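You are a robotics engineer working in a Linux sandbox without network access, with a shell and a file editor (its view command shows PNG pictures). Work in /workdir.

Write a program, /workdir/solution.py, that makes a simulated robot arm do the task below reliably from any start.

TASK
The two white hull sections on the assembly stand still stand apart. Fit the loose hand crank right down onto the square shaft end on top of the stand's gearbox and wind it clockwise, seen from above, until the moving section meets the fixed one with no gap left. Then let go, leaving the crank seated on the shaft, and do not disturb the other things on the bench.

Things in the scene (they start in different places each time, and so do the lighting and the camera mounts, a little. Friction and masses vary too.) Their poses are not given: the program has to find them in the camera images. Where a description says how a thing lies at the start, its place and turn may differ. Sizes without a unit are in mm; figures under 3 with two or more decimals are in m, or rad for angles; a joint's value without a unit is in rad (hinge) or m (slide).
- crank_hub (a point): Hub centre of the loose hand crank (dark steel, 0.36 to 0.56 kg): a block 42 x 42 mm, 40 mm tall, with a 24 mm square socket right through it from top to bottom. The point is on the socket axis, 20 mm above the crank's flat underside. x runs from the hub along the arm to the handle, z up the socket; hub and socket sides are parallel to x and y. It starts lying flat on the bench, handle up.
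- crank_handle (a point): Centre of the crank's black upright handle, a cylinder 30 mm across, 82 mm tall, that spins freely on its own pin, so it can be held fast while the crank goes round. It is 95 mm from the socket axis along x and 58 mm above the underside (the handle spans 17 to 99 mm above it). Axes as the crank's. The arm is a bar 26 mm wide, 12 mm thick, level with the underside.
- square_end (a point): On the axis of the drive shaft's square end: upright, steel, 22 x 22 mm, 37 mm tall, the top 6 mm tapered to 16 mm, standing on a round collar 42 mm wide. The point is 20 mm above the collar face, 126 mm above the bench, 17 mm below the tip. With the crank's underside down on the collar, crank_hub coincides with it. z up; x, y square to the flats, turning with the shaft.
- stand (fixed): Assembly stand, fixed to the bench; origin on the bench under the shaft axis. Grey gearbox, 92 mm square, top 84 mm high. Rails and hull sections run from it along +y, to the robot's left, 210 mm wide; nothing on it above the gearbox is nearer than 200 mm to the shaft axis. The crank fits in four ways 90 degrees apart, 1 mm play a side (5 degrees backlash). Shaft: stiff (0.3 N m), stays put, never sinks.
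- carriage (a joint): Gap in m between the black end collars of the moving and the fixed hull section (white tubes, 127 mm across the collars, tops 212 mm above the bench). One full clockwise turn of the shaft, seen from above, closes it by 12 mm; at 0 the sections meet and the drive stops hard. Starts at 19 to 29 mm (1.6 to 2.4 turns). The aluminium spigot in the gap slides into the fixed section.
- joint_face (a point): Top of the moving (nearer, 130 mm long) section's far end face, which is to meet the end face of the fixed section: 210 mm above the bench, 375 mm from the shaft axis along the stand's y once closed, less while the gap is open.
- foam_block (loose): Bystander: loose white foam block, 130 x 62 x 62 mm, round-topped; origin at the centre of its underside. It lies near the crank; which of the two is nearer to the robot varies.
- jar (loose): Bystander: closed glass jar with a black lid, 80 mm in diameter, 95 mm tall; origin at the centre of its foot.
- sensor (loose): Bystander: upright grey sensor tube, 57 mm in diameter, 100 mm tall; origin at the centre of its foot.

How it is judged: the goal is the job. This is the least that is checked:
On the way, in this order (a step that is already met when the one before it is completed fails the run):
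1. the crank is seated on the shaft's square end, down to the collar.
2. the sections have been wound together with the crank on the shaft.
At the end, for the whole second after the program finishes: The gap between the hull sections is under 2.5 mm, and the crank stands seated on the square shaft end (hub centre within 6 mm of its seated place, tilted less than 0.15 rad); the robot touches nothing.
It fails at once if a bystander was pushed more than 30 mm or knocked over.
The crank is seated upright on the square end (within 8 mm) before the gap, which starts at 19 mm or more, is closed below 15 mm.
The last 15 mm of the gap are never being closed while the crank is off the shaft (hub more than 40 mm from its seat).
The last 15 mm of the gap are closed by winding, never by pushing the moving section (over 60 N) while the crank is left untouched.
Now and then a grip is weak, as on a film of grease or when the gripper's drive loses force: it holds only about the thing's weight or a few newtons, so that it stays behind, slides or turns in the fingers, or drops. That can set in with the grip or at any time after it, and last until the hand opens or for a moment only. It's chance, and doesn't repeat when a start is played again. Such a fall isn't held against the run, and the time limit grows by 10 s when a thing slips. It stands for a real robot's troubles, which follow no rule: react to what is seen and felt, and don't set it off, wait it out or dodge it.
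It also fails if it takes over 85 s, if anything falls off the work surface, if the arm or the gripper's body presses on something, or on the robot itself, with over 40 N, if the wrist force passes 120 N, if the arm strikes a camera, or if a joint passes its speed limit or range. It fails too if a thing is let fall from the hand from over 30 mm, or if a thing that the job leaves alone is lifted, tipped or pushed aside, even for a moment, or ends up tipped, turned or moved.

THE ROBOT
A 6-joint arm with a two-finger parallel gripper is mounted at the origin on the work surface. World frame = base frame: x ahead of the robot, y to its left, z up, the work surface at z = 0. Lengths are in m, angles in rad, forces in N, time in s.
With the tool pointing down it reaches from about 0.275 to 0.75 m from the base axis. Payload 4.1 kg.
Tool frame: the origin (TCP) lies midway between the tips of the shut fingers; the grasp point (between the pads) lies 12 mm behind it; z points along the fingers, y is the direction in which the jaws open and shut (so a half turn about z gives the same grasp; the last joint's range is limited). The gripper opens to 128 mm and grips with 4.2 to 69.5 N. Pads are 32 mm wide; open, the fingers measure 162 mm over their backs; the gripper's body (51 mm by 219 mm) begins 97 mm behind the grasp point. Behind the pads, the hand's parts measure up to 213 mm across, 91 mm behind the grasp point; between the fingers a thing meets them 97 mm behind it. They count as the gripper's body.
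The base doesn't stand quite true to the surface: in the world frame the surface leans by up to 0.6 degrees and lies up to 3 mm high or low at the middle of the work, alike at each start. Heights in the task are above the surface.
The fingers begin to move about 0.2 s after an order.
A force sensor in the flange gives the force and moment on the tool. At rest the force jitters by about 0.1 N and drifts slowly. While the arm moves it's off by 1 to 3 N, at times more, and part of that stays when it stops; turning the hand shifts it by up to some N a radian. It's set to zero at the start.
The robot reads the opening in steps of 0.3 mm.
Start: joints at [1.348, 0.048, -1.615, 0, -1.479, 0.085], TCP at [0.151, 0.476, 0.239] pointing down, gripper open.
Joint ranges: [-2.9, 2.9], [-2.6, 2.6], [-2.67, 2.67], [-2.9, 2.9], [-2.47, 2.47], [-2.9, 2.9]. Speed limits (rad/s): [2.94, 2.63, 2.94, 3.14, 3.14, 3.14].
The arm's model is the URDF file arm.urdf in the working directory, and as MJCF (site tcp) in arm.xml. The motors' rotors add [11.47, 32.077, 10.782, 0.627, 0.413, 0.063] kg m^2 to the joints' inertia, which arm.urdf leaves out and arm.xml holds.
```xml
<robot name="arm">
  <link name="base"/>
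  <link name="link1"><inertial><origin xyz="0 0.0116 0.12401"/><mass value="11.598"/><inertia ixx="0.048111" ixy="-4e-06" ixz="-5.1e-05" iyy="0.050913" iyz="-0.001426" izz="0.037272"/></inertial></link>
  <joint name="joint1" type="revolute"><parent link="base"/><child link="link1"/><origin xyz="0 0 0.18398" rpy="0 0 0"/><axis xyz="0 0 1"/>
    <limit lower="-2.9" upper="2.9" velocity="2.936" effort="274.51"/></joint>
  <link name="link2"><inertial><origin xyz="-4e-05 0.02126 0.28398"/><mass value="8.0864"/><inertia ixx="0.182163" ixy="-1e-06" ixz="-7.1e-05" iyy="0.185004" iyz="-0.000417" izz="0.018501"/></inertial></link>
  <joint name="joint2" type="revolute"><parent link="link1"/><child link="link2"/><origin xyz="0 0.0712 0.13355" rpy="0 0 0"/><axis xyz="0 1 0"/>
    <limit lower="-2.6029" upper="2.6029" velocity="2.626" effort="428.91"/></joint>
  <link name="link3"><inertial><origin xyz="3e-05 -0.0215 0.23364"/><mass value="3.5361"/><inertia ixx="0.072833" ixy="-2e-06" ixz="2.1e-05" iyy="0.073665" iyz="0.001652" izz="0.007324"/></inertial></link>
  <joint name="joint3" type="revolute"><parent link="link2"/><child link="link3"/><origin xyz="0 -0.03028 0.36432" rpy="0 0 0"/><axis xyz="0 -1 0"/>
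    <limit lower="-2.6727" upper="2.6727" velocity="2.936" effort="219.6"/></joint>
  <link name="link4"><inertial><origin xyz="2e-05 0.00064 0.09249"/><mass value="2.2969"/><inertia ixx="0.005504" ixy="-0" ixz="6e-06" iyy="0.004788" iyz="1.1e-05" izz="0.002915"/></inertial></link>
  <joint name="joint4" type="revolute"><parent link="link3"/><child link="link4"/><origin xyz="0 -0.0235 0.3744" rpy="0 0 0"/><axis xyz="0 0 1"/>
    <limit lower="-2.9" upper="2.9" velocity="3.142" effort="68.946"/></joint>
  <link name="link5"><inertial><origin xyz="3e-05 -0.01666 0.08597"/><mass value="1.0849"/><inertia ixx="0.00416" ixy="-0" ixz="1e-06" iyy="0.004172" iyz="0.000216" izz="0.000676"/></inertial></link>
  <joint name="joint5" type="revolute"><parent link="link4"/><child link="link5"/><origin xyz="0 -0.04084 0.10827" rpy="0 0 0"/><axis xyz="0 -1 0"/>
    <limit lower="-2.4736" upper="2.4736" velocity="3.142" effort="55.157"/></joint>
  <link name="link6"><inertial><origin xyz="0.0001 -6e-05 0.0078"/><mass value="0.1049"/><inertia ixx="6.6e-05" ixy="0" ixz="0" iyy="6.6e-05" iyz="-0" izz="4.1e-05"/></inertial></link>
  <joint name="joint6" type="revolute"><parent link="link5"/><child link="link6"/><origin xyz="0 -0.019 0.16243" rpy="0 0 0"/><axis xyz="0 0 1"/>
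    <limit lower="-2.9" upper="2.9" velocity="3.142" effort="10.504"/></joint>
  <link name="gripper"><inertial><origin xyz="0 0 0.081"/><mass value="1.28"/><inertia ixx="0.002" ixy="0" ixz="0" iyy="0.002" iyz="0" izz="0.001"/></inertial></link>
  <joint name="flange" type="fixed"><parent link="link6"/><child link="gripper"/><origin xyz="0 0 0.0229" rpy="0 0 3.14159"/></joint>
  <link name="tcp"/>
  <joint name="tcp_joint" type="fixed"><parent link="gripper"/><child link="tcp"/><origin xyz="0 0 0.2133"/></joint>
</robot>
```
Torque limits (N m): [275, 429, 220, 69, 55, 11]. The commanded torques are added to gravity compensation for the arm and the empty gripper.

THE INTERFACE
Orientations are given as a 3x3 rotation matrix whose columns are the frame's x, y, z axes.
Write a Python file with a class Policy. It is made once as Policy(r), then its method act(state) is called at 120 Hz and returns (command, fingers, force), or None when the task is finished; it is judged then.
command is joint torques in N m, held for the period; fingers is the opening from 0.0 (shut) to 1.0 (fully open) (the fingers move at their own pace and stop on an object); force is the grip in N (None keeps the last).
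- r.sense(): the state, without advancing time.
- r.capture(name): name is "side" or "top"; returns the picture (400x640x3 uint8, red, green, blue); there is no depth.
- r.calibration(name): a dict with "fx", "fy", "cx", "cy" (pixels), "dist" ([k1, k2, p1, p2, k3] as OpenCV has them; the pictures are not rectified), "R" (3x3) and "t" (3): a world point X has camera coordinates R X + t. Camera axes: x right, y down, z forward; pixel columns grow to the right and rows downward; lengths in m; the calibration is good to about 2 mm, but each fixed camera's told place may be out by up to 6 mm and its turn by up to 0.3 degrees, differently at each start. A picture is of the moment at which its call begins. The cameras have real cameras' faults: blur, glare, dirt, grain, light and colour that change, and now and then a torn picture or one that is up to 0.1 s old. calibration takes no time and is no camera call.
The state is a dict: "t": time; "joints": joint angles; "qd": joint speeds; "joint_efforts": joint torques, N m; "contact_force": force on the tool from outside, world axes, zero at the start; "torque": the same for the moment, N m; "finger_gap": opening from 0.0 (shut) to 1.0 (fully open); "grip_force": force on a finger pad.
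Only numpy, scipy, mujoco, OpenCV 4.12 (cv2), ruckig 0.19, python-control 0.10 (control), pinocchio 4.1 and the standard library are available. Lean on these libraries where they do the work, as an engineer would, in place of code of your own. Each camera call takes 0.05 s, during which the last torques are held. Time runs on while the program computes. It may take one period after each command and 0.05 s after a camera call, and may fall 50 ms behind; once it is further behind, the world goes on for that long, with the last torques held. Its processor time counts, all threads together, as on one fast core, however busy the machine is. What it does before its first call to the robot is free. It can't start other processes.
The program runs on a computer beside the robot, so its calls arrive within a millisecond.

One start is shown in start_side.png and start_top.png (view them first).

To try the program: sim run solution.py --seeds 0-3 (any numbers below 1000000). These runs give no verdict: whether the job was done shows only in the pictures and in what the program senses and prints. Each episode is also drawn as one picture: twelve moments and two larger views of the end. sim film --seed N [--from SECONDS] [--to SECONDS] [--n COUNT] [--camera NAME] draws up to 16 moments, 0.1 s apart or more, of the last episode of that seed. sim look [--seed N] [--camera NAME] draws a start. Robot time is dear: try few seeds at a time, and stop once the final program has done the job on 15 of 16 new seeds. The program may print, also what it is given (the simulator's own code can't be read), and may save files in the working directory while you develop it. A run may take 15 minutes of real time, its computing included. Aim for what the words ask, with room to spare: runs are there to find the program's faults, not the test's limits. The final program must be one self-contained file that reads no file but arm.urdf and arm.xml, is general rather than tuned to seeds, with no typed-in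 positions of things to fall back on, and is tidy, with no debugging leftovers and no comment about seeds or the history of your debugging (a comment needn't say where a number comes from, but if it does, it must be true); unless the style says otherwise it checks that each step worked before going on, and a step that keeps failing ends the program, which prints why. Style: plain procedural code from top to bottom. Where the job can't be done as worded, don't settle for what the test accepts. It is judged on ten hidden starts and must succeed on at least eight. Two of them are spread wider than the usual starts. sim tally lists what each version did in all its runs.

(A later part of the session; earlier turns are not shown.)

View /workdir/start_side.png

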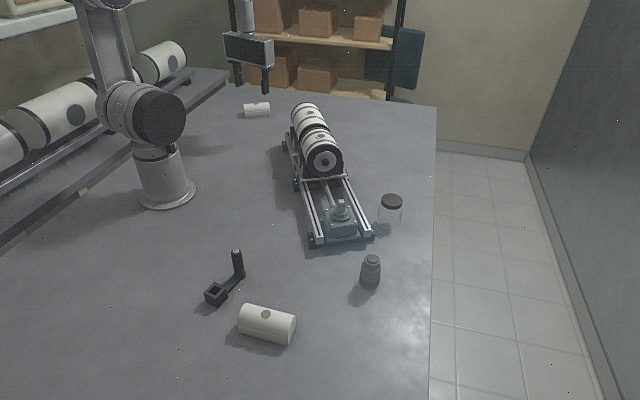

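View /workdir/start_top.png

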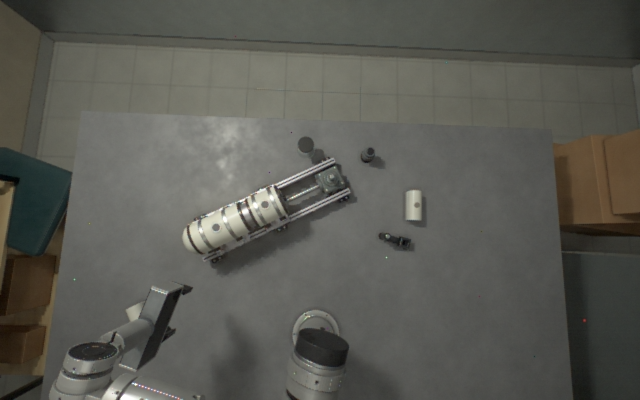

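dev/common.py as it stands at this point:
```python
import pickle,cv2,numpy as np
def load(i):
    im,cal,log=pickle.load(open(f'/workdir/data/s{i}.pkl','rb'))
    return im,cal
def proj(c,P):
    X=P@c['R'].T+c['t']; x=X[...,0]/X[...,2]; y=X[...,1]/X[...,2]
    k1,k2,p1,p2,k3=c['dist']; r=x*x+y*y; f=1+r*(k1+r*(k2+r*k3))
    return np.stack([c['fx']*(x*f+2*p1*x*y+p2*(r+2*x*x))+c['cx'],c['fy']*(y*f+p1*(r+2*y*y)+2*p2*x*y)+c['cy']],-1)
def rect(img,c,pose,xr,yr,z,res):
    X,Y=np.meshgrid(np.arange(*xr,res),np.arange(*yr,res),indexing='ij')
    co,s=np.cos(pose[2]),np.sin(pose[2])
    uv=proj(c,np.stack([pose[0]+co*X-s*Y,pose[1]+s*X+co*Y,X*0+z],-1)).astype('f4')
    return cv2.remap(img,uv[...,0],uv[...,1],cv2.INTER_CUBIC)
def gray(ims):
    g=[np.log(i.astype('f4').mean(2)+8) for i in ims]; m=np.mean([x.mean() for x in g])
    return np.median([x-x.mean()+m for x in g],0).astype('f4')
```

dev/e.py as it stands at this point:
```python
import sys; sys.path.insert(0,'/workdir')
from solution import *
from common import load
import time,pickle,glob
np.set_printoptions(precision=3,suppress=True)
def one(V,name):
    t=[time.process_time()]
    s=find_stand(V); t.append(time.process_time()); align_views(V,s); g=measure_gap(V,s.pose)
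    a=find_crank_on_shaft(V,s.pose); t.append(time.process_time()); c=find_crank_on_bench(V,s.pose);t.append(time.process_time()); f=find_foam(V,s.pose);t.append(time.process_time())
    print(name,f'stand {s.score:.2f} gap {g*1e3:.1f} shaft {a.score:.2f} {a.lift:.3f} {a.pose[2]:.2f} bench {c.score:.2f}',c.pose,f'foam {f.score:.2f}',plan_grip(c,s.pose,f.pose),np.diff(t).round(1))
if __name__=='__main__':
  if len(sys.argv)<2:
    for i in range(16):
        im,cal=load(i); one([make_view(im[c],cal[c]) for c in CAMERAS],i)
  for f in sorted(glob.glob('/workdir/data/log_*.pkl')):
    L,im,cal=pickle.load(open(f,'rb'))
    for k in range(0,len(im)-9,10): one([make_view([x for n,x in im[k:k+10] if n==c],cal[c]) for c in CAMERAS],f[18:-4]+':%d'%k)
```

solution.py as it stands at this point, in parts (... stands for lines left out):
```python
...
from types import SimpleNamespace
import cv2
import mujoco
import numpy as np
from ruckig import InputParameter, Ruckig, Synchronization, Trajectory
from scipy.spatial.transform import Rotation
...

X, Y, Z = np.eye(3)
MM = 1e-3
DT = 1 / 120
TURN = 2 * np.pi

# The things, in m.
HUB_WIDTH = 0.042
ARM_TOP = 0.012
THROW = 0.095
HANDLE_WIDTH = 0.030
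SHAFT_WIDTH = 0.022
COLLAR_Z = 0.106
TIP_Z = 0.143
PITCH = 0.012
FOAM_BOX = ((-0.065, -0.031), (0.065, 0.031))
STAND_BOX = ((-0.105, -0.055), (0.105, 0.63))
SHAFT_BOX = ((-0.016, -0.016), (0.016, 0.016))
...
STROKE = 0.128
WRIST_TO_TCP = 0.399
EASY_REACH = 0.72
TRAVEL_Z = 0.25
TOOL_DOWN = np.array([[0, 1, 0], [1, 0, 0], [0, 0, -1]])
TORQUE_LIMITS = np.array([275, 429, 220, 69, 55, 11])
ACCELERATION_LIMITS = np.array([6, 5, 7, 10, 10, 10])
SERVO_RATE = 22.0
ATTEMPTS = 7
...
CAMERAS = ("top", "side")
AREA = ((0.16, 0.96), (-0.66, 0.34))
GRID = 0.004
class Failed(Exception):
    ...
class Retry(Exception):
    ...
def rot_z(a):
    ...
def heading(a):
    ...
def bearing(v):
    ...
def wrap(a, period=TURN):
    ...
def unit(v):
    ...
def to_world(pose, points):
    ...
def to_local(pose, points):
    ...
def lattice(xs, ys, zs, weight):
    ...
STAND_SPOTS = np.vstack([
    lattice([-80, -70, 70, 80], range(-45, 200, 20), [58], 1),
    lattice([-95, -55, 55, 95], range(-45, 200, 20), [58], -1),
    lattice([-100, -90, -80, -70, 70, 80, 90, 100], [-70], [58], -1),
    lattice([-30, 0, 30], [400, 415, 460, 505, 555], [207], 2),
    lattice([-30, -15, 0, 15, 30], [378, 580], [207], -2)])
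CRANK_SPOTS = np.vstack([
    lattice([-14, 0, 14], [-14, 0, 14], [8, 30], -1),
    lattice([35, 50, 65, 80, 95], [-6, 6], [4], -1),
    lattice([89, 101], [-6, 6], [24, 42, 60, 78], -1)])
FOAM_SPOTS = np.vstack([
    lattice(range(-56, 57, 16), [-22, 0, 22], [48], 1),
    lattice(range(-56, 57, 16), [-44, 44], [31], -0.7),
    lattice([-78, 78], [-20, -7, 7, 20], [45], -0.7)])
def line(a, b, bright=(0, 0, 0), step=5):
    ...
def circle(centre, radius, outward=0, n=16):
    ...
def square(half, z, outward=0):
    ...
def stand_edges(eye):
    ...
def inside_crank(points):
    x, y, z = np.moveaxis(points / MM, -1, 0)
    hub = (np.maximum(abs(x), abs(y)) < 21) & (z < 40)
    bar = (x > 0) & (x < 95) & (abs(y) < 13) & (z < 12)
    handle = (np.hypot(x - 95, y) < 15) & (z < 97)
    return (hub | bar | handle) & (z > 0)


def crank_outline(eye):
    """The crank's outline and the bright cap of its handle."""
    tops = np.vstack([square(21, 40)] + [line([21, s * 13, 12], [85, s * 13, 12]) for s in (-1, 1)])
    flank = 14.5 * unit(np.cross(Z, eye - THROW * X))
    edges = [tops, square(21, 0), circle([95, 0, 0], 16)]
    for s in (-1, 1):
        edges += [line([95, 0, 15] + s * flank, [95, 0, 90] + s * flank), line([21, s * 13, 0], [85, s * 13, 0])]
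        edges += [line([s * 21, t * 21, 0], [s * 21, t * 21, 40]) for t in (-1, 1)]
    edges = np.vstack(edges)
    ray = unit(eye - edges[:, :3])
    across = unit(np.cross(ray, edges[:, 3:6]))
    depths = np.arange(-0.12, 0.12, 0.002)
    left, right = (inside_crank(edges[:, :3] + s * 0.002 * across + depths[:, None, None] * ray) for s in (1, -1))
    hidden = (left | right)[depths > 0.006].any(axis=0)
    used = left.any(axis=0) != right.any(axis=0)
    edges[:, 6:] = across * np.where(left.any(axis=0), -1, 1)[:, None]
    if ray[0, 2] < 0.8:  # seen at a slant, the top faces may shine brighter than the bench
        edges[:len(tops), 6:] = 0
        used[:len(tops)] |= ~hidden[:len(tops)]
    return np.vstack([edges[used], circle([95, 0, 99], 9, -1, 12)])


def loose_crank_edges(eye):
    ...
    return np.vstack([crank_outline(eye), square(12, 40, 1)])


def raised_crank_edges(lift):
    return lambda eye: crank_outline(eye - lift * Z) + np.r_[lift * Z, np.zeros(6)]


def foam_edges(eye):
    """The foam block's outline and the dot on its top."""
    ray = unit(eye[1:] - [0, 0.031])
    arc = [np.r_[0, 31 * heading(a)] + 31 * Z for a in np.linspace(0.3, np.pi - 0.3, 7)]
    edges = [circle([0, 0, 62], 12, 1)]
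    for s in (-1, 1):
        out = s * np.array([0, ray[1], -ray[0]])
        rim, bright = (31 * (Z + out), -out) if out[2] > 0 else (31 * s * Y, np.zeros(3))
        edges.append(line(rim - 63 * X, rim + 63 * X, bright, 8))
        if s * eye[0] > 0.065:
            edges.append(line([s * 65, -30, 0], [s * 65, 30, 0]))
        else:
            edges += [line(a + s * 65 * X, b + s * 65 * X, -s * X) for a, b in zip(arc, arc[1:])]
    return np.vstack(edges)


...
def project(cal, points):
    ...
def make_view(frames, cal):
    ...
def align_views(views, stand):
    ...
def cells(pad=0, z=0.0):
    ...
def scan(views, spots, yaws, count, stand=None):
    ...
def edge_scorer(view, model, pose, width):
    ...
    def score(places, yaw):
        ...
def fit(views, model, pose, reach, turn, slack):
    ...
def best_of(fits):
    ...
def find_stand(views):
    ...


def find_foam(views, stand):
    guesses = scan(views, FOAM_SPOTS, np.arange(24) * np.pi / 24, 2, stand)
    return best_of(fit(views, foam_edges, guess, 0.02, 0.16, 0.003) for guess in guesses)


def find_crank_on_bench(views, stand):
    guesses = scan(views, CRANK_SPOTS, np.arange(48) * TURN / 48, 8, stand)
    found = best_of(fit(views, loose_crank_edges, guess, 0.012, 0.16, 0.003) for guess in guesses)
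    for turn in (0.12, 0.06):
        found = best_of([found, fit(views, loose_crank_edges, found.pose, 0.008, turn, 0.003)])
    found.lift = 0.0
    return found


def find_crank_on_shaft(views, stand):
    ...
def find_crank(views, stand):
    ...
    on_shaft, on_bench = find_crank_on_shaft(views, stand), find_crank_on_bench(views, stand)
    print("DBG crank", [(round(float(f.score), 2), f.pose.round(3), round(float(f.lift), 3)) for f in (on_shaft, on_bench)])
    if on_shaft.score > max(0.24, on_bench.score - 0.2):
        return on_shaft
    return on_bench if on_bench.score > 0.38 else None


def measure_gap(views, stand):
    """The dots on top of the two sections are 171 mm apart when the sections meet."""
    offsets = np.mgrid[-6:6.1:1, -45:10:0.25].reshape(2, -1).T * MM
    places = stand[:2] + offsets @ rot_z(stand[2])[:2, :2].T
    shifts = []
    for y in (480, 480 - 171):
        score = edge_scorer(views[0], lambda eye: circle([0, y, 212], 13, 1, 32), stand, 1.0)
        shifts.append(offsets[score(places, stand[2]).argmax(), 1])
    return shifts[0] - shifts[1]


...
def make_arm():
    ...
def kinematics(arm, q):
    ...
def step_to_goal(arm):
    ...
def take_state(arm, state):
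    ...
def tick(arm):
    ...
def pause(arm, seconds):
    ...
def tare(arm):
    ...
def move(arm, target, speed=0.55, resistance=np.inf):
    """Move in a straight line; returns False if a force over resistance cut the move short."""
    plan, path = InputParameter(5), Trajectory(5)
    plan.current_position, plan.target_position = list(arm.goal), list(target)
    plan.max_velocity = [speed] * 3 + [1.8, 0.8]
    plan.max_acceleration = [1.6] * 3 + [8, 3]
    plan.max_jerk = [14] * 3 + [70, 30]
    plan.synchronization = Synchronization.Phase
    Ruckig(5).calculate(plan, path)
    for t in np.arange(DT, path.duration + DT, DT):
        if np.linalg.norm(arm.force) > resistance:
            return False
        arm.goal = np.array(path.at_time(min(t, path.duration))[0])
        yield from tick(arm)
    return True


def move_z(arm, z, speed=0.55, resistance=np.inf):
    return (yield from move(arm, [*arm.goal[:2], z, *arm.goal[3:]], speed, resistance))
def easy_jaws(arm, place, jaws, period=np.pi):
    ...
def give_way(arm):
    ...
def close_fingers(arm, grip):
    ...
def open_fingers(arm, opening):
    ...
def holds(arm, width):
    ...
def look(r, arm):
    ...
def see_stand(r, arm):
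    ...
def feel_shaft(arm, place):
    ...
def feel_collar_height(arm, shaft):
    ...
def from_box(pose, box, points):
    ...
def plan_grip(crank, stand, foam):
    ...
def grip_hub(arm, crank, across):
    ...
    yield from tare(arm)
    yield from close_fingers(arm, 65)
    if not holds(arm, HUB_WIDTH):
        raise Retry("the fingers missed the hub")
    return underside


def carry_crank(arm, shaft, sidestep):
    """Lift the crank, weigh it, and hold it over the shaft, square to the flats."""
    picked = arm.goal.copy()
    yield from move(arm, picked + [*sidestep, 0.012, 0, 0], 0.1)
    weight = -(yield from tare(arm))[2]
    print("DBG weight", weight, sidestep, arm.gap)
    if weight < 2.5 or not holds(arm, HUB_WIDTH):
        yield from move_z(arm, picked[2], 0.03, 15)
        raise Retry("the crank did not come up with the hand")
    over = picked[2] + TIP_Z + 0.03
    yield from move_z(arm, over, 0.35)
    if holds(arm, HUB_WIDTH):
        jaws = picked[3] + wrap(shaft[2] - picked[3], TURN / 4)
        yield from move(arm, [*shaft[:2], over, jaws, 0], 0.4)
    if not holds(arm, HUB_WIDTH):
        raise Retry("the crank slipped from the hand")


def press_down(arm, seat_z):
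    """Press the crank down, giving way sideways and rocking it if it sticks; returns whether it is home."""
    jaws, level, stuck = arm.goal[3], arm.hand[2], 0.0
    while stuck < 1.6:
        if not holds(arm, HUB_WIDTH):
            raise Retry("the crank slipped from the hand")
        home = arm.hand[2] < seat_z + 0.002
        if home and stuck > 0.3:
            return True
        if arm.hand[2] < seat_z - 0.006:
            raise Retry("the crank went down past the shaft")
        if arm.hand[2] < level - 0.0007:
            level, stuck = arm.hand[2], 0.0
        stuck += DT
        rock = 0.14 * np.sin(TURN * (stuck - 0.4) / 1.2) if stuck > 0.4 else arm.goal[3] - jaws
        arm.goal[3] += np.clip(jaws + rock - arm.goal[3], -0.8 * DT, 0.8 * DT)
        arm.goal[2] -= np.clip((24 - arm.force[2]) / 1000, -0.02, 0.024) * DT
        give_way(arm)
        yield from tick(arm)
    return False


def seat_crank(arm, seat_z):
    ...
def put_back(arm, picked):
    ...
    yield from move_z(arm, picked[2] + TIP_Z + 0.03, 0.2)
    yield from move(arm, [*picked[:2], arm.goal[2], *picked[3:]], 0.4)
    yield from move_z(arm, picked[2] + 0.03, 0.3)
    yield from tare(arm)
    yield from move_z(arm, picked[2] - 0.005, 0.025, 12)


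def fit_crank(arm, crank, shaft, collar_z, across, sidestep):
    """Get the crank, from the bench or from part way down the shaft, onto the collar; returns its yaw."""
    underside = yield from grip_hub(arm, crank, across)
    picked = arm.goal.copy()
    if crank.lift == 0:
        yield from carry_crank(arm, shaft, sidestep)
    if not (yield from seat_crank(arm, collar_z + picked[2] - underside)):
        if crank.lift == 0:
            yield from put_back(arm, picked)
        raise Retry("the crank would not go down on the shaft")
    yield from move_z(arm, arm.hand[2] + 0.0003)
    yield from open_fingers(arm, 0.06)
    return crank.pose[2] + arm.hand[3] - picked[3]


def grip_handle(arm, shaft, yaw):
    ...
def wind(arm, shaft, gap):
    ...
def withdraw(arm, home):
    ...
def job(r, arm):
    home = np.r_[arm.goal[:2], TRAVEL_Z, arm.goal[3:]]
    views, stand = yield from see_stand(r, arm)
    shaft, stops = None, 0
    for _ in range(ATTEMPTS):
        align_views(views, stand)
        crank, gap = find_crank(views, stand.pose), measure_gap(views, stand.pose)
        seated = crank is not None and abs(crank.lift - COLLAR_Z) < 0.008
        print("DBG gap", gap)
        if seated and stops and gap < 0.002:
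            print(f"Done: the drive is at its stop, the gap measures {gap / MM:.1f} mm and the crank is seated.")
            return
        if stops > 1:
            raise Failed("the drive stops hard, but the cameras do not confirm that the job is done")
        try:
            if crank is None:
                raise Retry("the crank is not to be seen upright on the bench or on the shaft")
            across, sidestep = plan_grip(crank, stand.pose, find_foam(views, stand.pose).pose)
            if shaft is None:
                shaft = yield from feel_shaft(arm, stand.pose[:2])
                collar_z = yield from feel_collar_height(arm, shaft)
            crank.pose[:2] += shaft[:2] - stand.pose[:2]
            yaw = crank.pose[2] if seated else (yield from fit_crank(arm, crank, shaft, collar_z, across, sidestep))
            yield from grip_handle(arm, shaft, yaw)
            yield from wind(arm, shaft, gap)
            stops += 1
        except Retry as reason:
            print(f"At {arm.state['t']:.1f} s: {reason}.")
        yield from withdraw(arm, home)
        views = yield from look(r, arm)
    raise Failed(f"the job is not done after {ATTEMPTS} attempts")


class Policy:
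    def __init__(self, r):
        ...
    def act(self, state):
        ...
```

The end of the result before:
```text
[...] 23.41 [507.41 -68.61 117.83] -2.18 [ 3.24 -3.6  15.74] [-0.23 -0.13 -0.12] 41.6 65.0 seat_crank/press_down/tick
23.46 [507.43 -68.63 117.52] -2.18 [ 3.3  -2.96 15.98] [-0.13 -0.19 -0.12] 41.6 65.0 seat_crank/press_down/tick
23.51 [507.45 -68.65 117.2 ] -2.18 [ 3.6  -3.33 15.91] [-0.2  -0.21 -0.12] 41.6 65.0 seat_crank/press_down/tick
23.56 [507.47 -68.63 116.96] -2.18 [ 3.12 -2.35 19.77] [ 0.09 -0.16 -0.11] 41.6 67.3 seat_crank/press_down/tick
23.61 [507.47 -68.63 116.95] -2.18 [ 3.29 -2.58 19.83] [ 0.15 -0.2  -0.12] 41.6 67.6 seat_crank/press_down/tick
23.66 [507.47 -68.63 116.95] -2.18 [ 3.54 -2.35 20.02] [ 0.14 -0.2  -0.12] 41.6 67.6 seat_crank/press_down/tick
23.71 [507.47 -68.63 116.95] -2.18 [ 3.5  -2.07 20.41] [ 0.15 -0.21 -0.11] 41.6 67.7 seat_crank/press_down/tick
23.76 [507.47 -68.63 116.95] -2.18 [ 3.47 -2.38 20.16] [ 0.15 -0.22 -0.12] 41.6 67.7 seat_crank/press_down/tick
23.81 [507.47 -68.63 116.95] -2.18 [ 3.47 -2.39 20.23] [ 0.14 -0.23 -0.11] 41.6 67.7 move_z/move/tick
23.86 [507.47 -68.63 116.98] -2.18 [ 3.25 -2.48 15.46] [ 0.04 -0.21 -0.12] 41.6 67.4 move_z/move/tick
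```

```bash
cd /workdir; python - <<'E'
s=open('solution.py').read()
def rep(a,b):
    global s
    assert s.count(a)==1,(s.count(a),a); s=s.replace(a,b)
rep('''            return True
        above[2] = max(arm.hand[2], seat_z + TIP_Z - COLLAR_Z) + 0.008
''','''            return True
        if arm.hand[2] < seat_z + 0.027:
            raise Retry("the crank is on the shaft, but it has stuck or has slid in the fingers")
        above[2] = max(arm.hand[2], seat_z + TIP_Z - COLLAR_Z) + 0.008
''')
rep("abs(crank.lift - COLLAR_Z) < 0.008","abs(crank.lift - COLLAR_Z) < 0.004")
rep("if the sections" if 0 else "171 mm apart","170.5 mm apart"); rep("480 - 171)","480 - 170.5)")
open('solution.py','w').write(s)
E
cat > dev/inject.py <<'E'

_P2 = Policy
_FAULT = {26172:'droplift', 240600:'dropmid', 118227:'dropover', 120579:'handle', 150818:'offset', 87874:'across', 84422:'angle', 79246:'dropin', 281802:'dropmid', 11849:'droptop'}
class Policy(_P2):
    def __init__(s, r):
        super().__init__(r); s.f = _FAULT.get(int(abs(r.calibration('top')['t'][0]) * 1e7)); s.t0 = None; s.n = 0; print('FAULT', s.f)
        g = globals()
        if s.f == 'across':
            pg = plan_grip; g['plan_grip'] = lambda *a: (True, pg(*a)[1])
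        if s.f == 'angle':
            cc = carry_crank; g['carry_crank'] = lambda arm, sh, st: cc(arm, sh + [0, 0, 0.14], st)
        if s.f == 'offset':
            gh = grip_hub
            def bad(arm, crank, across):
                crank.pose[:2] += 0.007 * heading(crank.pose[2] + TURN / 4); return gh(arm, crank, across)
            g['grip_hub'] = bad
    def act(s, st):
        c = super().act(st)
        if c is None: return c
        w = s.log[-1]['where']; z = s.arm.hand[2]
        hit = {'droplift': 'carry' in w and z > .07, 'droptop': 'carry' in w and z > .16, 'dropmid': 'carry' in w and z > .17, 'dropover': 'press' in w, 'handle': 'wind' in w, 'dropin': 'press' in w and z < .145}.get(s.f, False)
        s.n += hit
        if s.t0 is None and s.n > {'dropmid': 40, 'handle': 400}.get(s.f, 0): s.t0 = st['t']; print('INJECT', s.t0)
        if s.t0 is not None and st['t'] < s.t0 + 0.3: return c[0], (0.046 if s.f != 'handle' else .04) / STROKE, c[2]
        return c
E
cat solution.py dev/tail.py dev/inject.py > injected.py; sim run injected.py --seeds 0-7 | grep -vE "drawn|DBG (room|stand|shaft|collar)"
```

```text
seed 0: ran (35.07 s, 7.06 s of it while the program computed)
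  peaks (forces smoothed over 0.04 s; joint_speed as a share of its limit): {'wrist_N': 13.77, 'joint_speed': 0.61}
  printed:
    FAULT droplift
    DBG crank [(0.19, array([0.602, 0.072, 4.916]), 0.143), (0.62, array([ 0.536, -0.307,  4.022]), 0.0)]
    DBG gap 0.024
    DBG underside -0.0026633945426440438
    DBG weight 4.284785671828786 [0. 0.] 0.041593525291828796
    INJECT 18.8
    At 19.3 s: the crank slipped from the hand.
    DBG crank [(0.19, array([0.602, 0.072, 4.916]), 0.143), (0.27, array([ 0.522, -0.287,  4.312]), 0.0)]
    DBG gap 0.02425
    At 23.1 s: the crank is not to be seen upright on the bench or on the shaft.
    DBG crank [(0.19, array([0.602, 0.072, 4.916]), 0.143), (0.27, array([ 0.522, -0.287,  4.302]), 0.0)]
    DBG gap 0.02425
    At 24.9 s: the crank is not to be seen upright on the bench or on the shaft.
    DBG crank [(0.19, array([0.602, 0.072, 4.916]), 0.143), (0.27, array([ 0.522, -0.287,  4.3  ]), 0.0)]
    DBG gap 0.02425
    At 26.7 s: the crank is not to be seen upright on the bench or on the shaft.
    DBG crank [(0.19, array([0.602, 0.072, 4.916]), 0.143), (0.27, array([ 0.522, -0.288,  4.3  ]), 0.0)]
    DBG gap 0.024
    At 28.4 s: the crank is not to be seen upright on the bench or on the shaft.
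    DBG crank [(0.19, array([0.602, 0.072, 4.916]), 0.143), (0.27, array([ 0.522, -0.287,  4.3  ]), 0.0)]
    DBG gap 0.02425
    At 30.1 s: the crank is not to be seen upright on the bench or on the shaft.
    DBG crank [(0.19, array([0.602, 0.072, 4.916]), 0.143), (0.27, array([ 0.522, -0.287,  4.3  ]), 0.0)]
    DBG gap 0.024
    At 31.8 s: the crank is not to be seen upright on the bench or on the shaft.
    Stopped at 33.5 s: the job is not done after 7 attempts.
    LOG 26172
seed 1: ran (36.8 s, 7.03 s of it while the program computed)
  peaks (forces smoothed over 0.04 s; joint_speed as a share of its limit): {'wrist_N': 15.44, 'joint_speed': 0.58}
  printed:
    FAULT dropmid
    DBG crank [(0.2, array([0.471, 0.086, 1.474]), 0.124), (0.51, array([ 0.603, -0.281,  3.281]), 0.0)]
    DBG gap 0.0235
    DBG underside -0.0024840572918525157
    DBG weight 5.061989074410927 [ 0.001 -0.006] 0.041593525291828796
    INJECT 19.85
    At 21.0 s: the crank slipped from the hand.
    DBG crank [(0.19, array([0.471, 0.086, 1.48 ]), 0.124), (0.27, array([ 0.487, -0.092,  1.892]), 0.0)]
    DBG gap 0.0235
    At 24.9 s: the crank is not to be seen upright on the bench or on the shaft.
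    DBG crank [(0.19, array([0.471, 0.086, 1.48 ]), 0.124), (0.27, array([ 0.486, -0.092,  1.892]), 0.0)]
    DBG gap 0.0235
    At 26.6 s: the crank is not to be seen upright on the bench or on the shaft.
    DBG crank [(0.19, array([0.471, 0.086, 1.48 ]), 0.124), (0.27, array([ 0.486, -0.093,  1.892]), 0.0)]
    DBG gap 0.0235
    At 28.4 s: the crank is not to be seen upright on the bench or on the shaft.
    DBG crank [(0.19, array([0.471, 0.086, 1.48 ]), 0.124), (0.27, array([ 0.487, -0.092,  1.901]), 0.0)]
    DBG gap 0.0235
    At 30.0 s: the crank is not to be seen upright on the bench or on the shaft.
    DBG crank [(0.19, array([0.471, 0.086, 1.48 ]), 0.124), (0.27, array([ 0.486, -0.093,  1.892]), 0.0)]
    DBG gap 0.0235
    At 31.8 s: the crank is not to be seen upright on the bench or on the shaft.
    DBG crank [(0.19, array([0.471, 0.086, 1.48 ]), 0.124), (0.27, array([ 0.486, -0.092,  1.889]), 0.0)]
    DBG gap 0.0235
    At 33.6 s: the crank is not to be seen upright on the bench or on the shaft.
    Stopped at 35.3 s: the job is not done after 7 attempts.
    LOG 240600
seed 2: ran (71.63 s, 8.05 s of it while the program computed)
  peaks (forces smoothed over 0.04 s; joint_speed as a share of its limit): {'wrist_N': 16.87, 'joint_speed': 0.74}
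  printed:
    FAULT dropover
    DBG crank [(0.17, array([ 0.513, -0.124,  3.461]), 0.131), (0.59, array([ 0.343, -0.313,  1.062]), 0.0)]
    DBG gap 0.02125
    DBG underside -0.0019177097832364272
    DBG weight 4.794325898151818 [0. 0.] 0.041593525291828796
    INJECT 20.7167
    At 21.0 s: the crank slipped from the hand.
    DBG crank [(0.33, array([ 0.522, -0.114,  0.436]), 0.131), (0.22, array([ 0.778, -0.231,  1.631]), 0.0)]
    DBG gap 0.02125
    At 28.6 s: the hand struck something on the way down to the hub.
    DBG crank [(0.26, array([ 0.513, -0.122,  0.542]), 0.143), (0.23, array([ 0.779, -0.23 ,  1.639]), 0.0)]
    DBG gap 0.02125
    At 36.2 s: the hand struck something on the way down to the hub.
    DBG crank [(0.27, array([ 0.51 , -0.125,  0.486]), 0.131), (0.22, array([ 0.778, -0.231,  1.631]), 0.0)]
    DBG gap 0.02075
    At 43.3 s: the hand struck something on the way down to the hub.
    DBG crank [(0.32, array([ 0.522, -0.114,  0.42 ]), 0.131), (0.23, array([ 0.779, -0.231,  1.655]), 0.0)]
    DBG gap 0.021
    At 50.8 s: the hand struck something on the way down to the hub.
    DBG crank [(0.27, array([ 0.522, -0.118,  0.425]), 0.106), (0.22, array([ 0.778, -0.231,  1.627]), 0.0)]
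    DBG gap 0.02125
    DBG handle 0.0005697743190661478 [0.094 0.05 ] 0.0
    At 58.7 s: the fingers missed the handle.
    DBG crank [(0.27, array([ 0.513, -0.122,  0.542]), 0.143), (0.22, array([ 0.778, -0.231,  1.633]), 0.0)]
    DBG gap 0.021
    At 66.6 s: the hand struck something on the way down to the hub.
    Stopped at 69.8 s: the job is not done after 7 attempts.
    LOG 118227
seed 3: ran (54.08 s, 3.62 s of it while the program computed)
  peaks (forces smoothed over 0.04 s; joint_speed as a share of its limit): {'wrist_N': 25.44, 'joint_speed': 0.61}
  printed:
    FAULT handle
    DBG crank [(0.19, array([ 0.622, -0.163,  3.053]), 0.118), (0.63, array([ 0.574, -0.389,  3.774]), 0.0)]
    DBG gap 0.026
    DBG underside -0.0031475360195271536
    DBG weight 3.8495392478926065 [0. 0.] 0.041593525291828796
    DBG press 24.3917 True [  0.262   0.22  -65.954   0.432] 0.030282222419963922
    DBG handle 0.02905849027237354 [0.002 0.001] 0.04771352963897955
    INJECT 31.6333
    At 31.9 s: the handle slipped from the hand.
    DBG crank [(0.47, array([ 0.625, -0.165,  4.419]), 0.106), (0.27, array([ 0.663, -0.227,  2.712]), 0.0)]
    DBG gap 0.0165
    DBG handle 0.02962826459143969 [-0.496 -3.715] 0.04771352963897955
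    DBG wound 47.7583 0.016807599648099303 0.0165
    DBG crank [(0.4, array([ 0.625, -0.159,  2.165]), 0.106), (0.24, array([ 0.793, -0.206,  4.291]), 0.0)]
    DBG gap 0.00025
    Done: the drive is at its stop, the gap measures 0.2 mm and the crank is seated.
    LOG 120579
seed 4: ran (48.21 s, 2.87 s of it while the program computed)
  peaks (forces smoothed over 0.04 s; joint_speed as a share of its limit): {'wrist_N': 23.05, 'joint_speed': 0.59}
  printed:
    FAULT offset
    DBG crank [(0.14, array([ 0.573, -0.039,  5.938]), 0.112), (0.59, array([ 0.524, -0.307,  2.843]), 0.0)]
    DBG gap 0.022000000000000002
    DBG underside -0.0023740677894597724
    DBG weight 5.097861303444035 [ 0.006 -0.001] 0.041593525291828796
    DBG press 24.9083 False [ -0.442   0.113 -28.973  -1.393] 37.07751469308892
    DBG press 27.775 True [  0.856  -5.041 -44.75    0.183] 0.32793575890810445
    DBG handle 0.02905849027237354 [0.002 0.066] 0.0
    DBG wound 41.6667 0.023416718074388613 0.022000000000000002
    DBG crank [(0.38, array([ 0.571, -0.049,  3.801]), 0.106), (0.24, array([ 0.53 , -0.082,  0.175]), 0.0)]
    DBG gap -0.0012499999999999998
    Done: the drive is at its stop, the gap measures -1.2 mm and the crank is seated.
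    LOG 150818
seed 5: ran (51.79 s, 3.08 s of it while the program computed)
  peaks (forces smoothed over 0.04 s; joint_speed as a share of its limit): {'wrist_N': 24.1, 'joint_speed': 0.59}
  printed:
    FAULT across
    DBG crank [(0.14, array([ 0.499, -0.064,  4.959]), 0.118), (0.56, array([ 0.413, -0.25 ,  1.351]), 0.0)]
    DBG gap 0.027000000000000003
    DBG underside -0.0017170816994426796
    DBG weight 4.607266773064761 [0. 0.] 0.041593525291828796
    DBG press 25.7083 False [  0.147   0.036 -64.24   -8.189] 2.3350539327723627
    At 25.7 s: the crank is on the shaft, but it has stuck or has slid in the fingers.
    DBG crank [(0.41, array([ 0.505, -0.067,  0.906]), 0.106), (0.26, array([ 0.593, -0.124,  2.824]), 0.0)]
    DBG gap 0.027000000000000003
    DBG handle 0.02905849027237354 [0.276 0.169] 0.0
    DBG wound 45.6167 0.028509676253329036 0.027000000000000003
    DBG crank [(0.41, array([ 0.504, -0.071,  5.039]), 0.106), (0.29, array([ 0.539, -0.144,  1.997]), 0.0)]
    DBG gap -0.0007500000000000002
    Done: the drive is at its stop, the gap measures -0.8 mm and the crank is seated.
    LOG 87874
seed 6: ran (43.98 s, 2.56 s of it while the program computed)
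  peaks (forces smoothed over 0.04 s; joint_speed as a share of its limit): {'wrist_N': 23.76, 'joint_speed': 0.59}
  printed:
    FAULT angle
    DBG crank [(0.11, array([ 0.602, -0.146,  1.964]), 0.112), (0.61, array([ 0.441, -0.308,  0.67 ]), 0.0)]
    DBG gap 0.024
    DBG underside -0.0022697712369443186
    DBG weight 4.220749795460078 [0. 0.] 0.041593525291828796
    DBG press 23.675 True [  0.923  -0.833 -66.62   -0.261] 0.1867972489253411
    DBG handle 0.02962826459143969 [ 0.092 -1.412] 0.0
    DBG wound 37.675 0.02533495396744349 0.024
    DBG crank [(0.49, array([ 0.599, -0.148,  0.349]), 0.106), (0.22, array([ 0.693, -0.192,  5.879]), 0.0)]
    DBG gap -0.0005
    Done: the drive is at its stop, the gap measures -0.5 mm and the crank is seated.
    LOG 84422
seed 7: ran (44.34 s, 3.08 s of it while the program computed)
  peaks (forces smoothed over 0.04 s; joint_speed as a share of its limit): {'wrist_N': 25.51, 'joint_speed': 0.59}
  printed:
    FAULT dropin
    DBG crank [(0.18, array([0.672, 0.02 , 1.471]), 0.143), (0.62, array([ 0.579, -0.17 ,  4.343]), 0.0)]
    DBG gap 0.019
    DBG underside -0.0020668903136747026
    DBG weight 3.9587579367311707 [0. 0.] 0.041593525291828796
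    INJECT 21.325
    At 21.6 s: the crank slipped from the hand.
    DBG crank [(0.5, array([0.664, 0.008, 4.74 ]), 0.106), (0.27, array([ 0.563, -0.03 ,  6.366]), 0.0)]
    DBG gap 0.019
    DBG handle 0.02962826459143969 [ 0.437 -3.719] 0.10567086808927889
    DBG wound 38.1917 0.019873426446606113 0.019
    DBG crank [(0.45, array([0.665, 0.017, 0.8  ]), 0.106), (0.26, array([0.553, 0.053, 5.07 ]), 0.0)]
    DBG gap 0.0
    Done: the drive is at its stop, the gap measures 0.0 mm and the crank is seated.
    LOG 79246
8 run
```

```bash
cd /workdir/dev; cat > h.py <<'E'
import sys; sys.path.insert(0,'/workdir')
from solution import *
import pickle
T=[]
for f,p in [(26172,(.52,-.29,.03)),(240600,(.487,-.092,.03)),(118227,(.51,-.12,.13))]:
    L,im,cal=pickle.load(open(f'/workdir/data/log_{f}.pkl','rb')); pickle.dump((L,im,cal),open(f'/workdir/data/drop_{f}.pkl','wb'))
    col=[]
    for c,h in zip(CAMERAS,(40,55)):
        g=np.mean([x for n,x in im[10:20] if n==c],0).astype('u1')[:,:,::-1].copy(); u,v=project(cal[c],np.array(p))
        col.append(cv2.resize(cv2.getRectSubPix(g,(2*h,2*h),(float(u),float(v))),(500,500),interpolation=cv2.INTER_CUBIC))
    T.append(np.vstack(col))
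cv2.imwrite('/tmp/a.png',np.hstack(T))
E
python h.py
```

View /tmp/a.png

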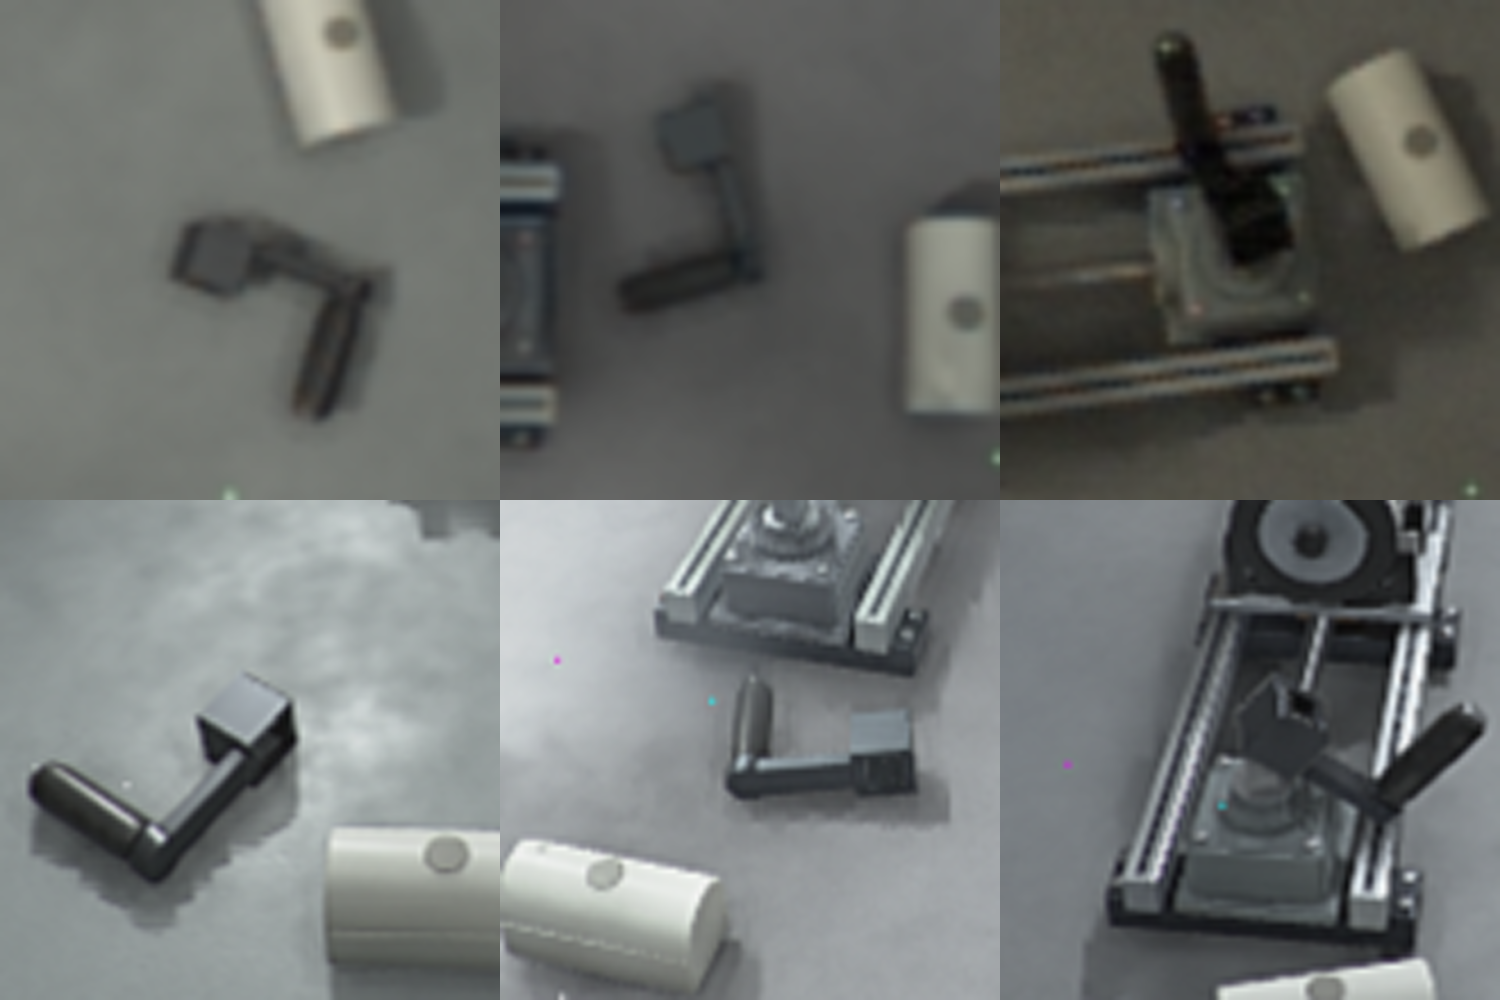

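```bash
cd /workdir; cp solution.py dev/v3.py; python - <<'E'
s=open('solution.py').read()
def rep(a,b):
    global s
    assert s.count(a)==1,(s.count(a),a); s=s.replace(a,b)
def between(a,b,new):
    global s
    i=s.index(a); j=s.index(b,i); s=s[:i]+new+s[j:]
between("def crank_outline","def foam_edges",'''def crank_outline(eye, up):
    """The crank's outline; up is the world's vertical in the crank's frame."""
    hub = np.vstack([square(21, 40), square(21, 0)]
                    + [line([s * 21, t * 21, 0], [s * 21, t * 21, 40]) for s in (-1, 1) for t in (-1, 1)])
    bar = np.vstack([line([21, s * 13, z], [85, s * 13, z]) for s in (-1, 1) for z in (0, 12)])
    flank = 14.5 * unit(np.cross(Z, eye - THROW * X))
    handle = np.vstack([circle([95, 0, 0], 16), circle([95, 0, 97], 11)]
                       + [line([95, 0, 15] + s * flank, [95, 0, 90] + s * flank) for s in (-1, 1)])
    edges = np.vstack([hub, bar, handle])
    ray = unit(eye - edges[:, :3])
    across = unit(np.cross(ray, edges[:, 3:6]))
    depths = np.arange(-0.12, 0.12, 0.003)
    left, right = (inside_crank(edges[:, :3] + s * 0.002 * across + depths[:, None, None] * ray) for s in (1, -1))
    used = left.any(axis=0) != right.any(axis=0)
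    edges[:, 6:] = across * np.where(left.any(axis=0), -1, 1)[:, None]
    if ray[0] @ up < 0.8:  # seen at a slant, the upper faces may shine brighter than the bench
        upper = np.r_[(hub[:, :3] - HUB_CENTRE) @ up > 0.018, (bar[:, :3] * [0, 1, 1] - 0.006 * Z) @ up > 0.003,
                      np.zeros(len(handle), bool)]
        edges[upper, 6:] = 0
        used |= upper & ~(left | right)[depths > 0.006].any(axis=0)
    return edges[used]


def crank_tilt(roll, pitch):
    return Rotation.from_euler("YX", [pitch, roll]).as_matrix()


def crank_edges(lift, roll, pitch):
    """The edge model of the crank, tilted about the hub's centre and raised by lift."""
    tilt = crank_tilt(roll, pitch)
    shift = HUB_CENTRE + lift * Z - tilt @ HUB_CENTRE

    def model(eye):
        edges = [crank_outline((eye - shift) @ tilt, tilt[2])]
        if not roll and not pitch:  # the handle's bright cap
            edges.append(circle([95, 0, 99], 9, -1, 12))
            if not lift:  # the empty socket
                edges.append(square(12, 40, 1))
        return np.vstack(edges) @ np.kron(np.eye(3), tilt.T) + np.r_[shift, np.zeros(6)]
    return model


''')
rep("HUB_WIDTH = 0.042\n","HUB_WIDTH = 0.042\nHUB_CENTRE = 0.02 * Z\n")
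between("def find_crank_on_bench","def measure_gap",'''def fit_crank(views, guess, reach, turn, lift=0.0, roll=0.0, pitch=0.0):
    found = fit(views, crank_edges(lift, roll, pitch), guess, reach, turn, 0.003)
    found.lift, found.roll, found.pitch = lift, roll, pitch
    return found


def find_crank_on_bench(views, stand, roll=0.0):
    """Upright or, with roll, on its side, where the handle's end hangs a little lower than the hub."""
    lie = (0.002, roll, 0.07) if roll else ()
    spots = CRANK_SPOTS.copy()
    spots[:, :3] = (spots[:, :3] - HUB_CENTRE) @ crank_tilt(roll, 0).T + HUB_CENTRE
    spots[:, 2] = spots[:, 2].round(3)
    guesses = scan(views, spots, np.arange(48) * TURN / 48, 4 if roll else 8, stand)
    found = best_of(fit_crank(views, guess, 0.012, 0.16, *lie) for guess in guesses)
    for turn in (0.12, 0.06):
        found = best_of([found, fit_crank(views, found.pose, 0.008, turn, *lie)])
    return found


def best_yaw(views, model, place, reach=0.0):
    """The pose, reach out from the place along its own x, at which the model matches best."""
    poses = [np.r_[place + reach * heading(yaw), yaw] for yaw in np.arange(60) * TURN / 60]
    return max(poses, key=lambda p: sum(edge_scorer(view, model, p, 1.3)(p[None, :2], p[2])[0] for view in views))


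def find_crank_on_shaft(views, stand):
    """Upright, at any height from the collar to the tip."""
    guess = best_yaw(views, crank_edges(COLLAR_Z, 0, 0), stand[:2])
    return best_of(fit_crank(views, guess, 0.002, 0.1, lift) for lift in np.linspace(COLLAR_Z, TIP_Z, 7))


def find_crank_on_tip(views, stand):
    """Caught by its socket on the shaft's tip, with the handle's end hanging down."""
    guess = best_yaw(views, crank_edges(0.133, 0, 0.55), stand[:2], 0.01)
    return best_of(fit_crank(views, guess, 0.008, 0.16, lift, 0, pitch)
                   for lift in (0.126, 0.133, 0.14) for pitch in (0.25, 0.4, 0.55, 0.7))


def find_crank(views, stand, expected):
    """The crank, or None.  If it is not plainly where expected, all the ways it may lie are tried."""
    if expected == "bench":
        found = find_crank_on_bench(views, stand)
        if found.score > 0.42:
            return found
    if expected == "shaft":
        found = find_crank_on_shaft(views, stand)
        if found.score > 0.24:
            return found
    on_bench = best_of(find_crank_on_bench(views, stand, roll) for roll in (0, TURN / 4, -TURN / 4))
    on_stand = best_of([find_crank_on_shaft(views, stand), find_crank_on_tip(views, stand)])
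    print("DBG all", on_bench, on_stand)
    if on_stand.score > max(0.28, on_bench.score - 0.1):  # the stand's clutter lowers the score
        return on_stand
    return on_bench if on_bench.score > 0.34 else None


''')
s=s.replace("def fit_crank(arm,","def mount_crank(arm,").replace("fit_crank(arm, crank","mount_crank(arm, crank")
open('solution.py','w').write(s)
E
cd dev; cat > e.py <<'E'
import sys; sys.path.insert(0,'/workdir')
from solution import *
from common import load
import time,pickle,glob
from multiprocessing import Pool
np.set_printoptions(precision=3,suppress=True)
def draw(view,f,p,half):
    e=crank_edges(f.lift,f.roll,f.pitch)(to_local(p,-view.cal['R'].T@view.cal['t'])); u,v=project(view.cal,to_world(p,e[:,:3]))
    u0,v0=int(u.mean())-half,int(v.mean())-half
    g=cv2.getRectSubPix(view.grey,(2*half+1,2*half+1),(u0+half,v0+half)); g=cv2.normalize(g,None,0,255,cv2.NORM_MINMAX).astype('u1')
    k=400/(2*half+1); g=cv2.cvtColor(cv2.resize(g,(400,400),interpolation=cv2.INTER_CUBIC),cv2.COLOR_GRAY2BGR)
    for a,b in zip(u,v): cv2.circle(g,(int((a-u0+.5)*k),int((b-v0+.5)*k)),1,(0,0,255),-1)
    return g
def one(j):
    f,k=j
    if k is None: im,cal=load(f); mk=lambda k:[make_view(im[c],cal[c]) for c in CAMERAS]
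    else: L,im,cal=pickle.load(open(f,'rb')); mk=lambda k:[make_view([x for n,x in im[k:][:10] if n==c],cal[c]) for c in CAMERAS]
    s=find_stand(mk(0)); V=mk(k); align_views(V,s); t=time.process_time()
    F=[find_crank_on_bench(V,s.pose,r) for r in (0,TURN/4,-TURN/4)]+[find_crank_on_shaft(V,s.pose),find_crank_on_tip(V,s.pose)]; b=best_of(F)
    print(str(f)[-14:],np.round([x.score for x in F],2),b.pose,round(b.lift,3),b.roll,b.pitch,round(time.process_time()-t,1),flush=True)
    return np.vstack([draw(v,b,[*p,b.pose[2]],h) for v,p,h in zip(V,b.places,(26,42))])
if __name__=='__main__':
    J=[(f,10) for f in sorted(glob.glob('/workdir/data/drop_*.pkl'))]; n=len(J)
    if len(sys.argv)<2: J+=[(i,None) for i in range(16)]+[(f,-10) for f in sorted(glob.glob('/workdir/data/log_*.pkl'))]
    T=Pool(4).map(one,J); cv2.imwrite('/tmp/a.png',np.hstack(T[:n]))
E
OMP_NUM_THREADS=1 OPENBLAS_NUM_THREADS=1 python e.py | sort
```

View /tmp/a.png

```text
/log_11849.pkl [0.24 0.27 0.22 0.46 0.29] [ 0.436 -0.006  3.401] 0.106 0.0 0.0 3.6
/log_26172.pkl [0.26 0.57 0.3  0.21 0.2 ] [ 0.513 -0.269  4.353] 0.002 1.5707963267948966 0.07 3.5
/log_79246.pkl [0.26 0.25 0.26 0.46 0.21] [0.665 0.016 0.81 ] 0.106 0.0 0.0 3.6
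/log_84422.pkl [0.22 0.31 0.21 0.49 0.36] [ 0.599 -0.147  0.347] 0.106 0.0 0.0 3.6
/log_87874.pkl [0.29 0.27 0.29 0.41 0.36] [ 0.505 -0.071  5.043] 0.106 0.0 0.0 3.6
0 [0.62 0.35 0.31 0.21 0.2 ] [ 0.536 -0.306  4.029] 0.0 0.0 0.0 4.7
1 [0.51 0.29 0.24 0.19 0.19] [ 0.603 -0.28   3.284] 0.0 0.0 0.0 3.7
10 [0.48 0.22 0.23 0.13 0.17] [ 0.413 -0.43   1.535] 0.0 0.0 0.0 3.6
11 [0.51 0.3  0.31 0.12 0.16] [ 0.398 -0.287  4.73 ] 0.0 0.0 0.0 4.0
12 [0.55 0.27 0.3  0.12 0.16] [ 0.55  -0.291  4.629] 0.0 0.0 0.0 3.5
13 [0.57 0.35 0.36 0.14 0.15] [ 0.591 -0.144  0.078] 0.0 0.0 0.0 3.5
14 [0.57 0.31 0.36 0.12 0.15] [ 0.415 -0.452  1.044] 0.0 0.0 0.0 3.6
15 [0.57 0.28 0.35 0.12 0.2 ] [ 0.493 -0.28   2.362] 0.0 0.0 0.0 3.5
2 [0.59 0.28 0.31 0.18 0.18] [ 0.343 -0.313  1.065] 0.0 0.0 0.0 5.8
3 [0.63 0.47 0.33 0.19 0.18] [ 0.574 -0.389  3.772] 0.0 0.0 0.0 3.4
4 [0.59 0.29 0.38 0.13 0.21] [ 0.524 -0.307  2.843] 0.0 0.0 0.0 5.0
5 [0.56 0.27 0.27 0.14 0.2 ] [ 0.414 -0.25   1.358] 0.0 0.0 0.0 4.5
6 [0.59 0.28 0.38 0.11 0.14] [ 0.441 -0.308  0.668] 0.0 0.0 0.0 3.9
7 [0.62 0.28 0.33 0.17 0.15] [ 0.579 -0.17   4.346] 0.0 0.0 0.0 3.7
8 [0.66 0.38 0.42 0.15 0.17] [ 0.398 -0.409  0.699] 0.0 0.0 0.0 3.5
9 [0.58 0.33 0.27 0.14 0.13] [ 0.535 -0.205  3.97 ] 0.0 0.0 0.0 3.7
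drop_26172.pkl [0.27 0.57 0.3  0.21 0.2 ] [ 0.513 -0.269  4.353] 0.002 1.5707963267948966 0.07 3.6
log_118227.pkl [0.23 0.2  0.22 0.26 0.59] [ 0.533 -0.115  0.401] 0.126 0 0.7 3.7
log_120579.pkl [0.24 0.22 0.25 0.4  0.23] [ 0.624 -0.158  2.16 ] 0.106 0.0 0.0 3.6
log_150818.pkl [0.24 0.23 0.23 0.41 0.29] [ 0.57  -0.048  3.819] 0.106 0.0 0.0 3.6
log_184151.pkl [0.18 0.2  0.17 0.28 0.16] [0.441 0.111 3.516] 0.106 0.0 0.0 3.7
log_221299.pkl [0.22 0.19 0.2  0.41 0.28] [ 0.679 -0.077  5.611] 0.106 0.0 0.0 3.6
log_240600.pkl [0.27 0.4  0.27 0.18 0.19] [ 0.572 -0.061  3.391] 0.002 1.5707963267948966 0.07 3.6
log_258747.pkl [0.2  0.21 0.17 0.42 0.33] [ 0.535 -0.155  5.395] 0.106 0.0 0.0 3.6
log_281802.pkl [0.24 0.28 0.21 0.54 0.46] [ 0.446 -0.079  2.034] 0.106 0.0 0.0 3.7
rop_118227.pkl [0.22 0.2  0.23 0.29 0.58] [ 0.531 -0.115  0.419] 0.126 0 0.7 3.5
rop_240600.pkl [0.27 0.4  0.27 0.18 0.19] [ 0.572 -0.061  3.388] 0.002 1.5707963267948966 0.07 5.0
```

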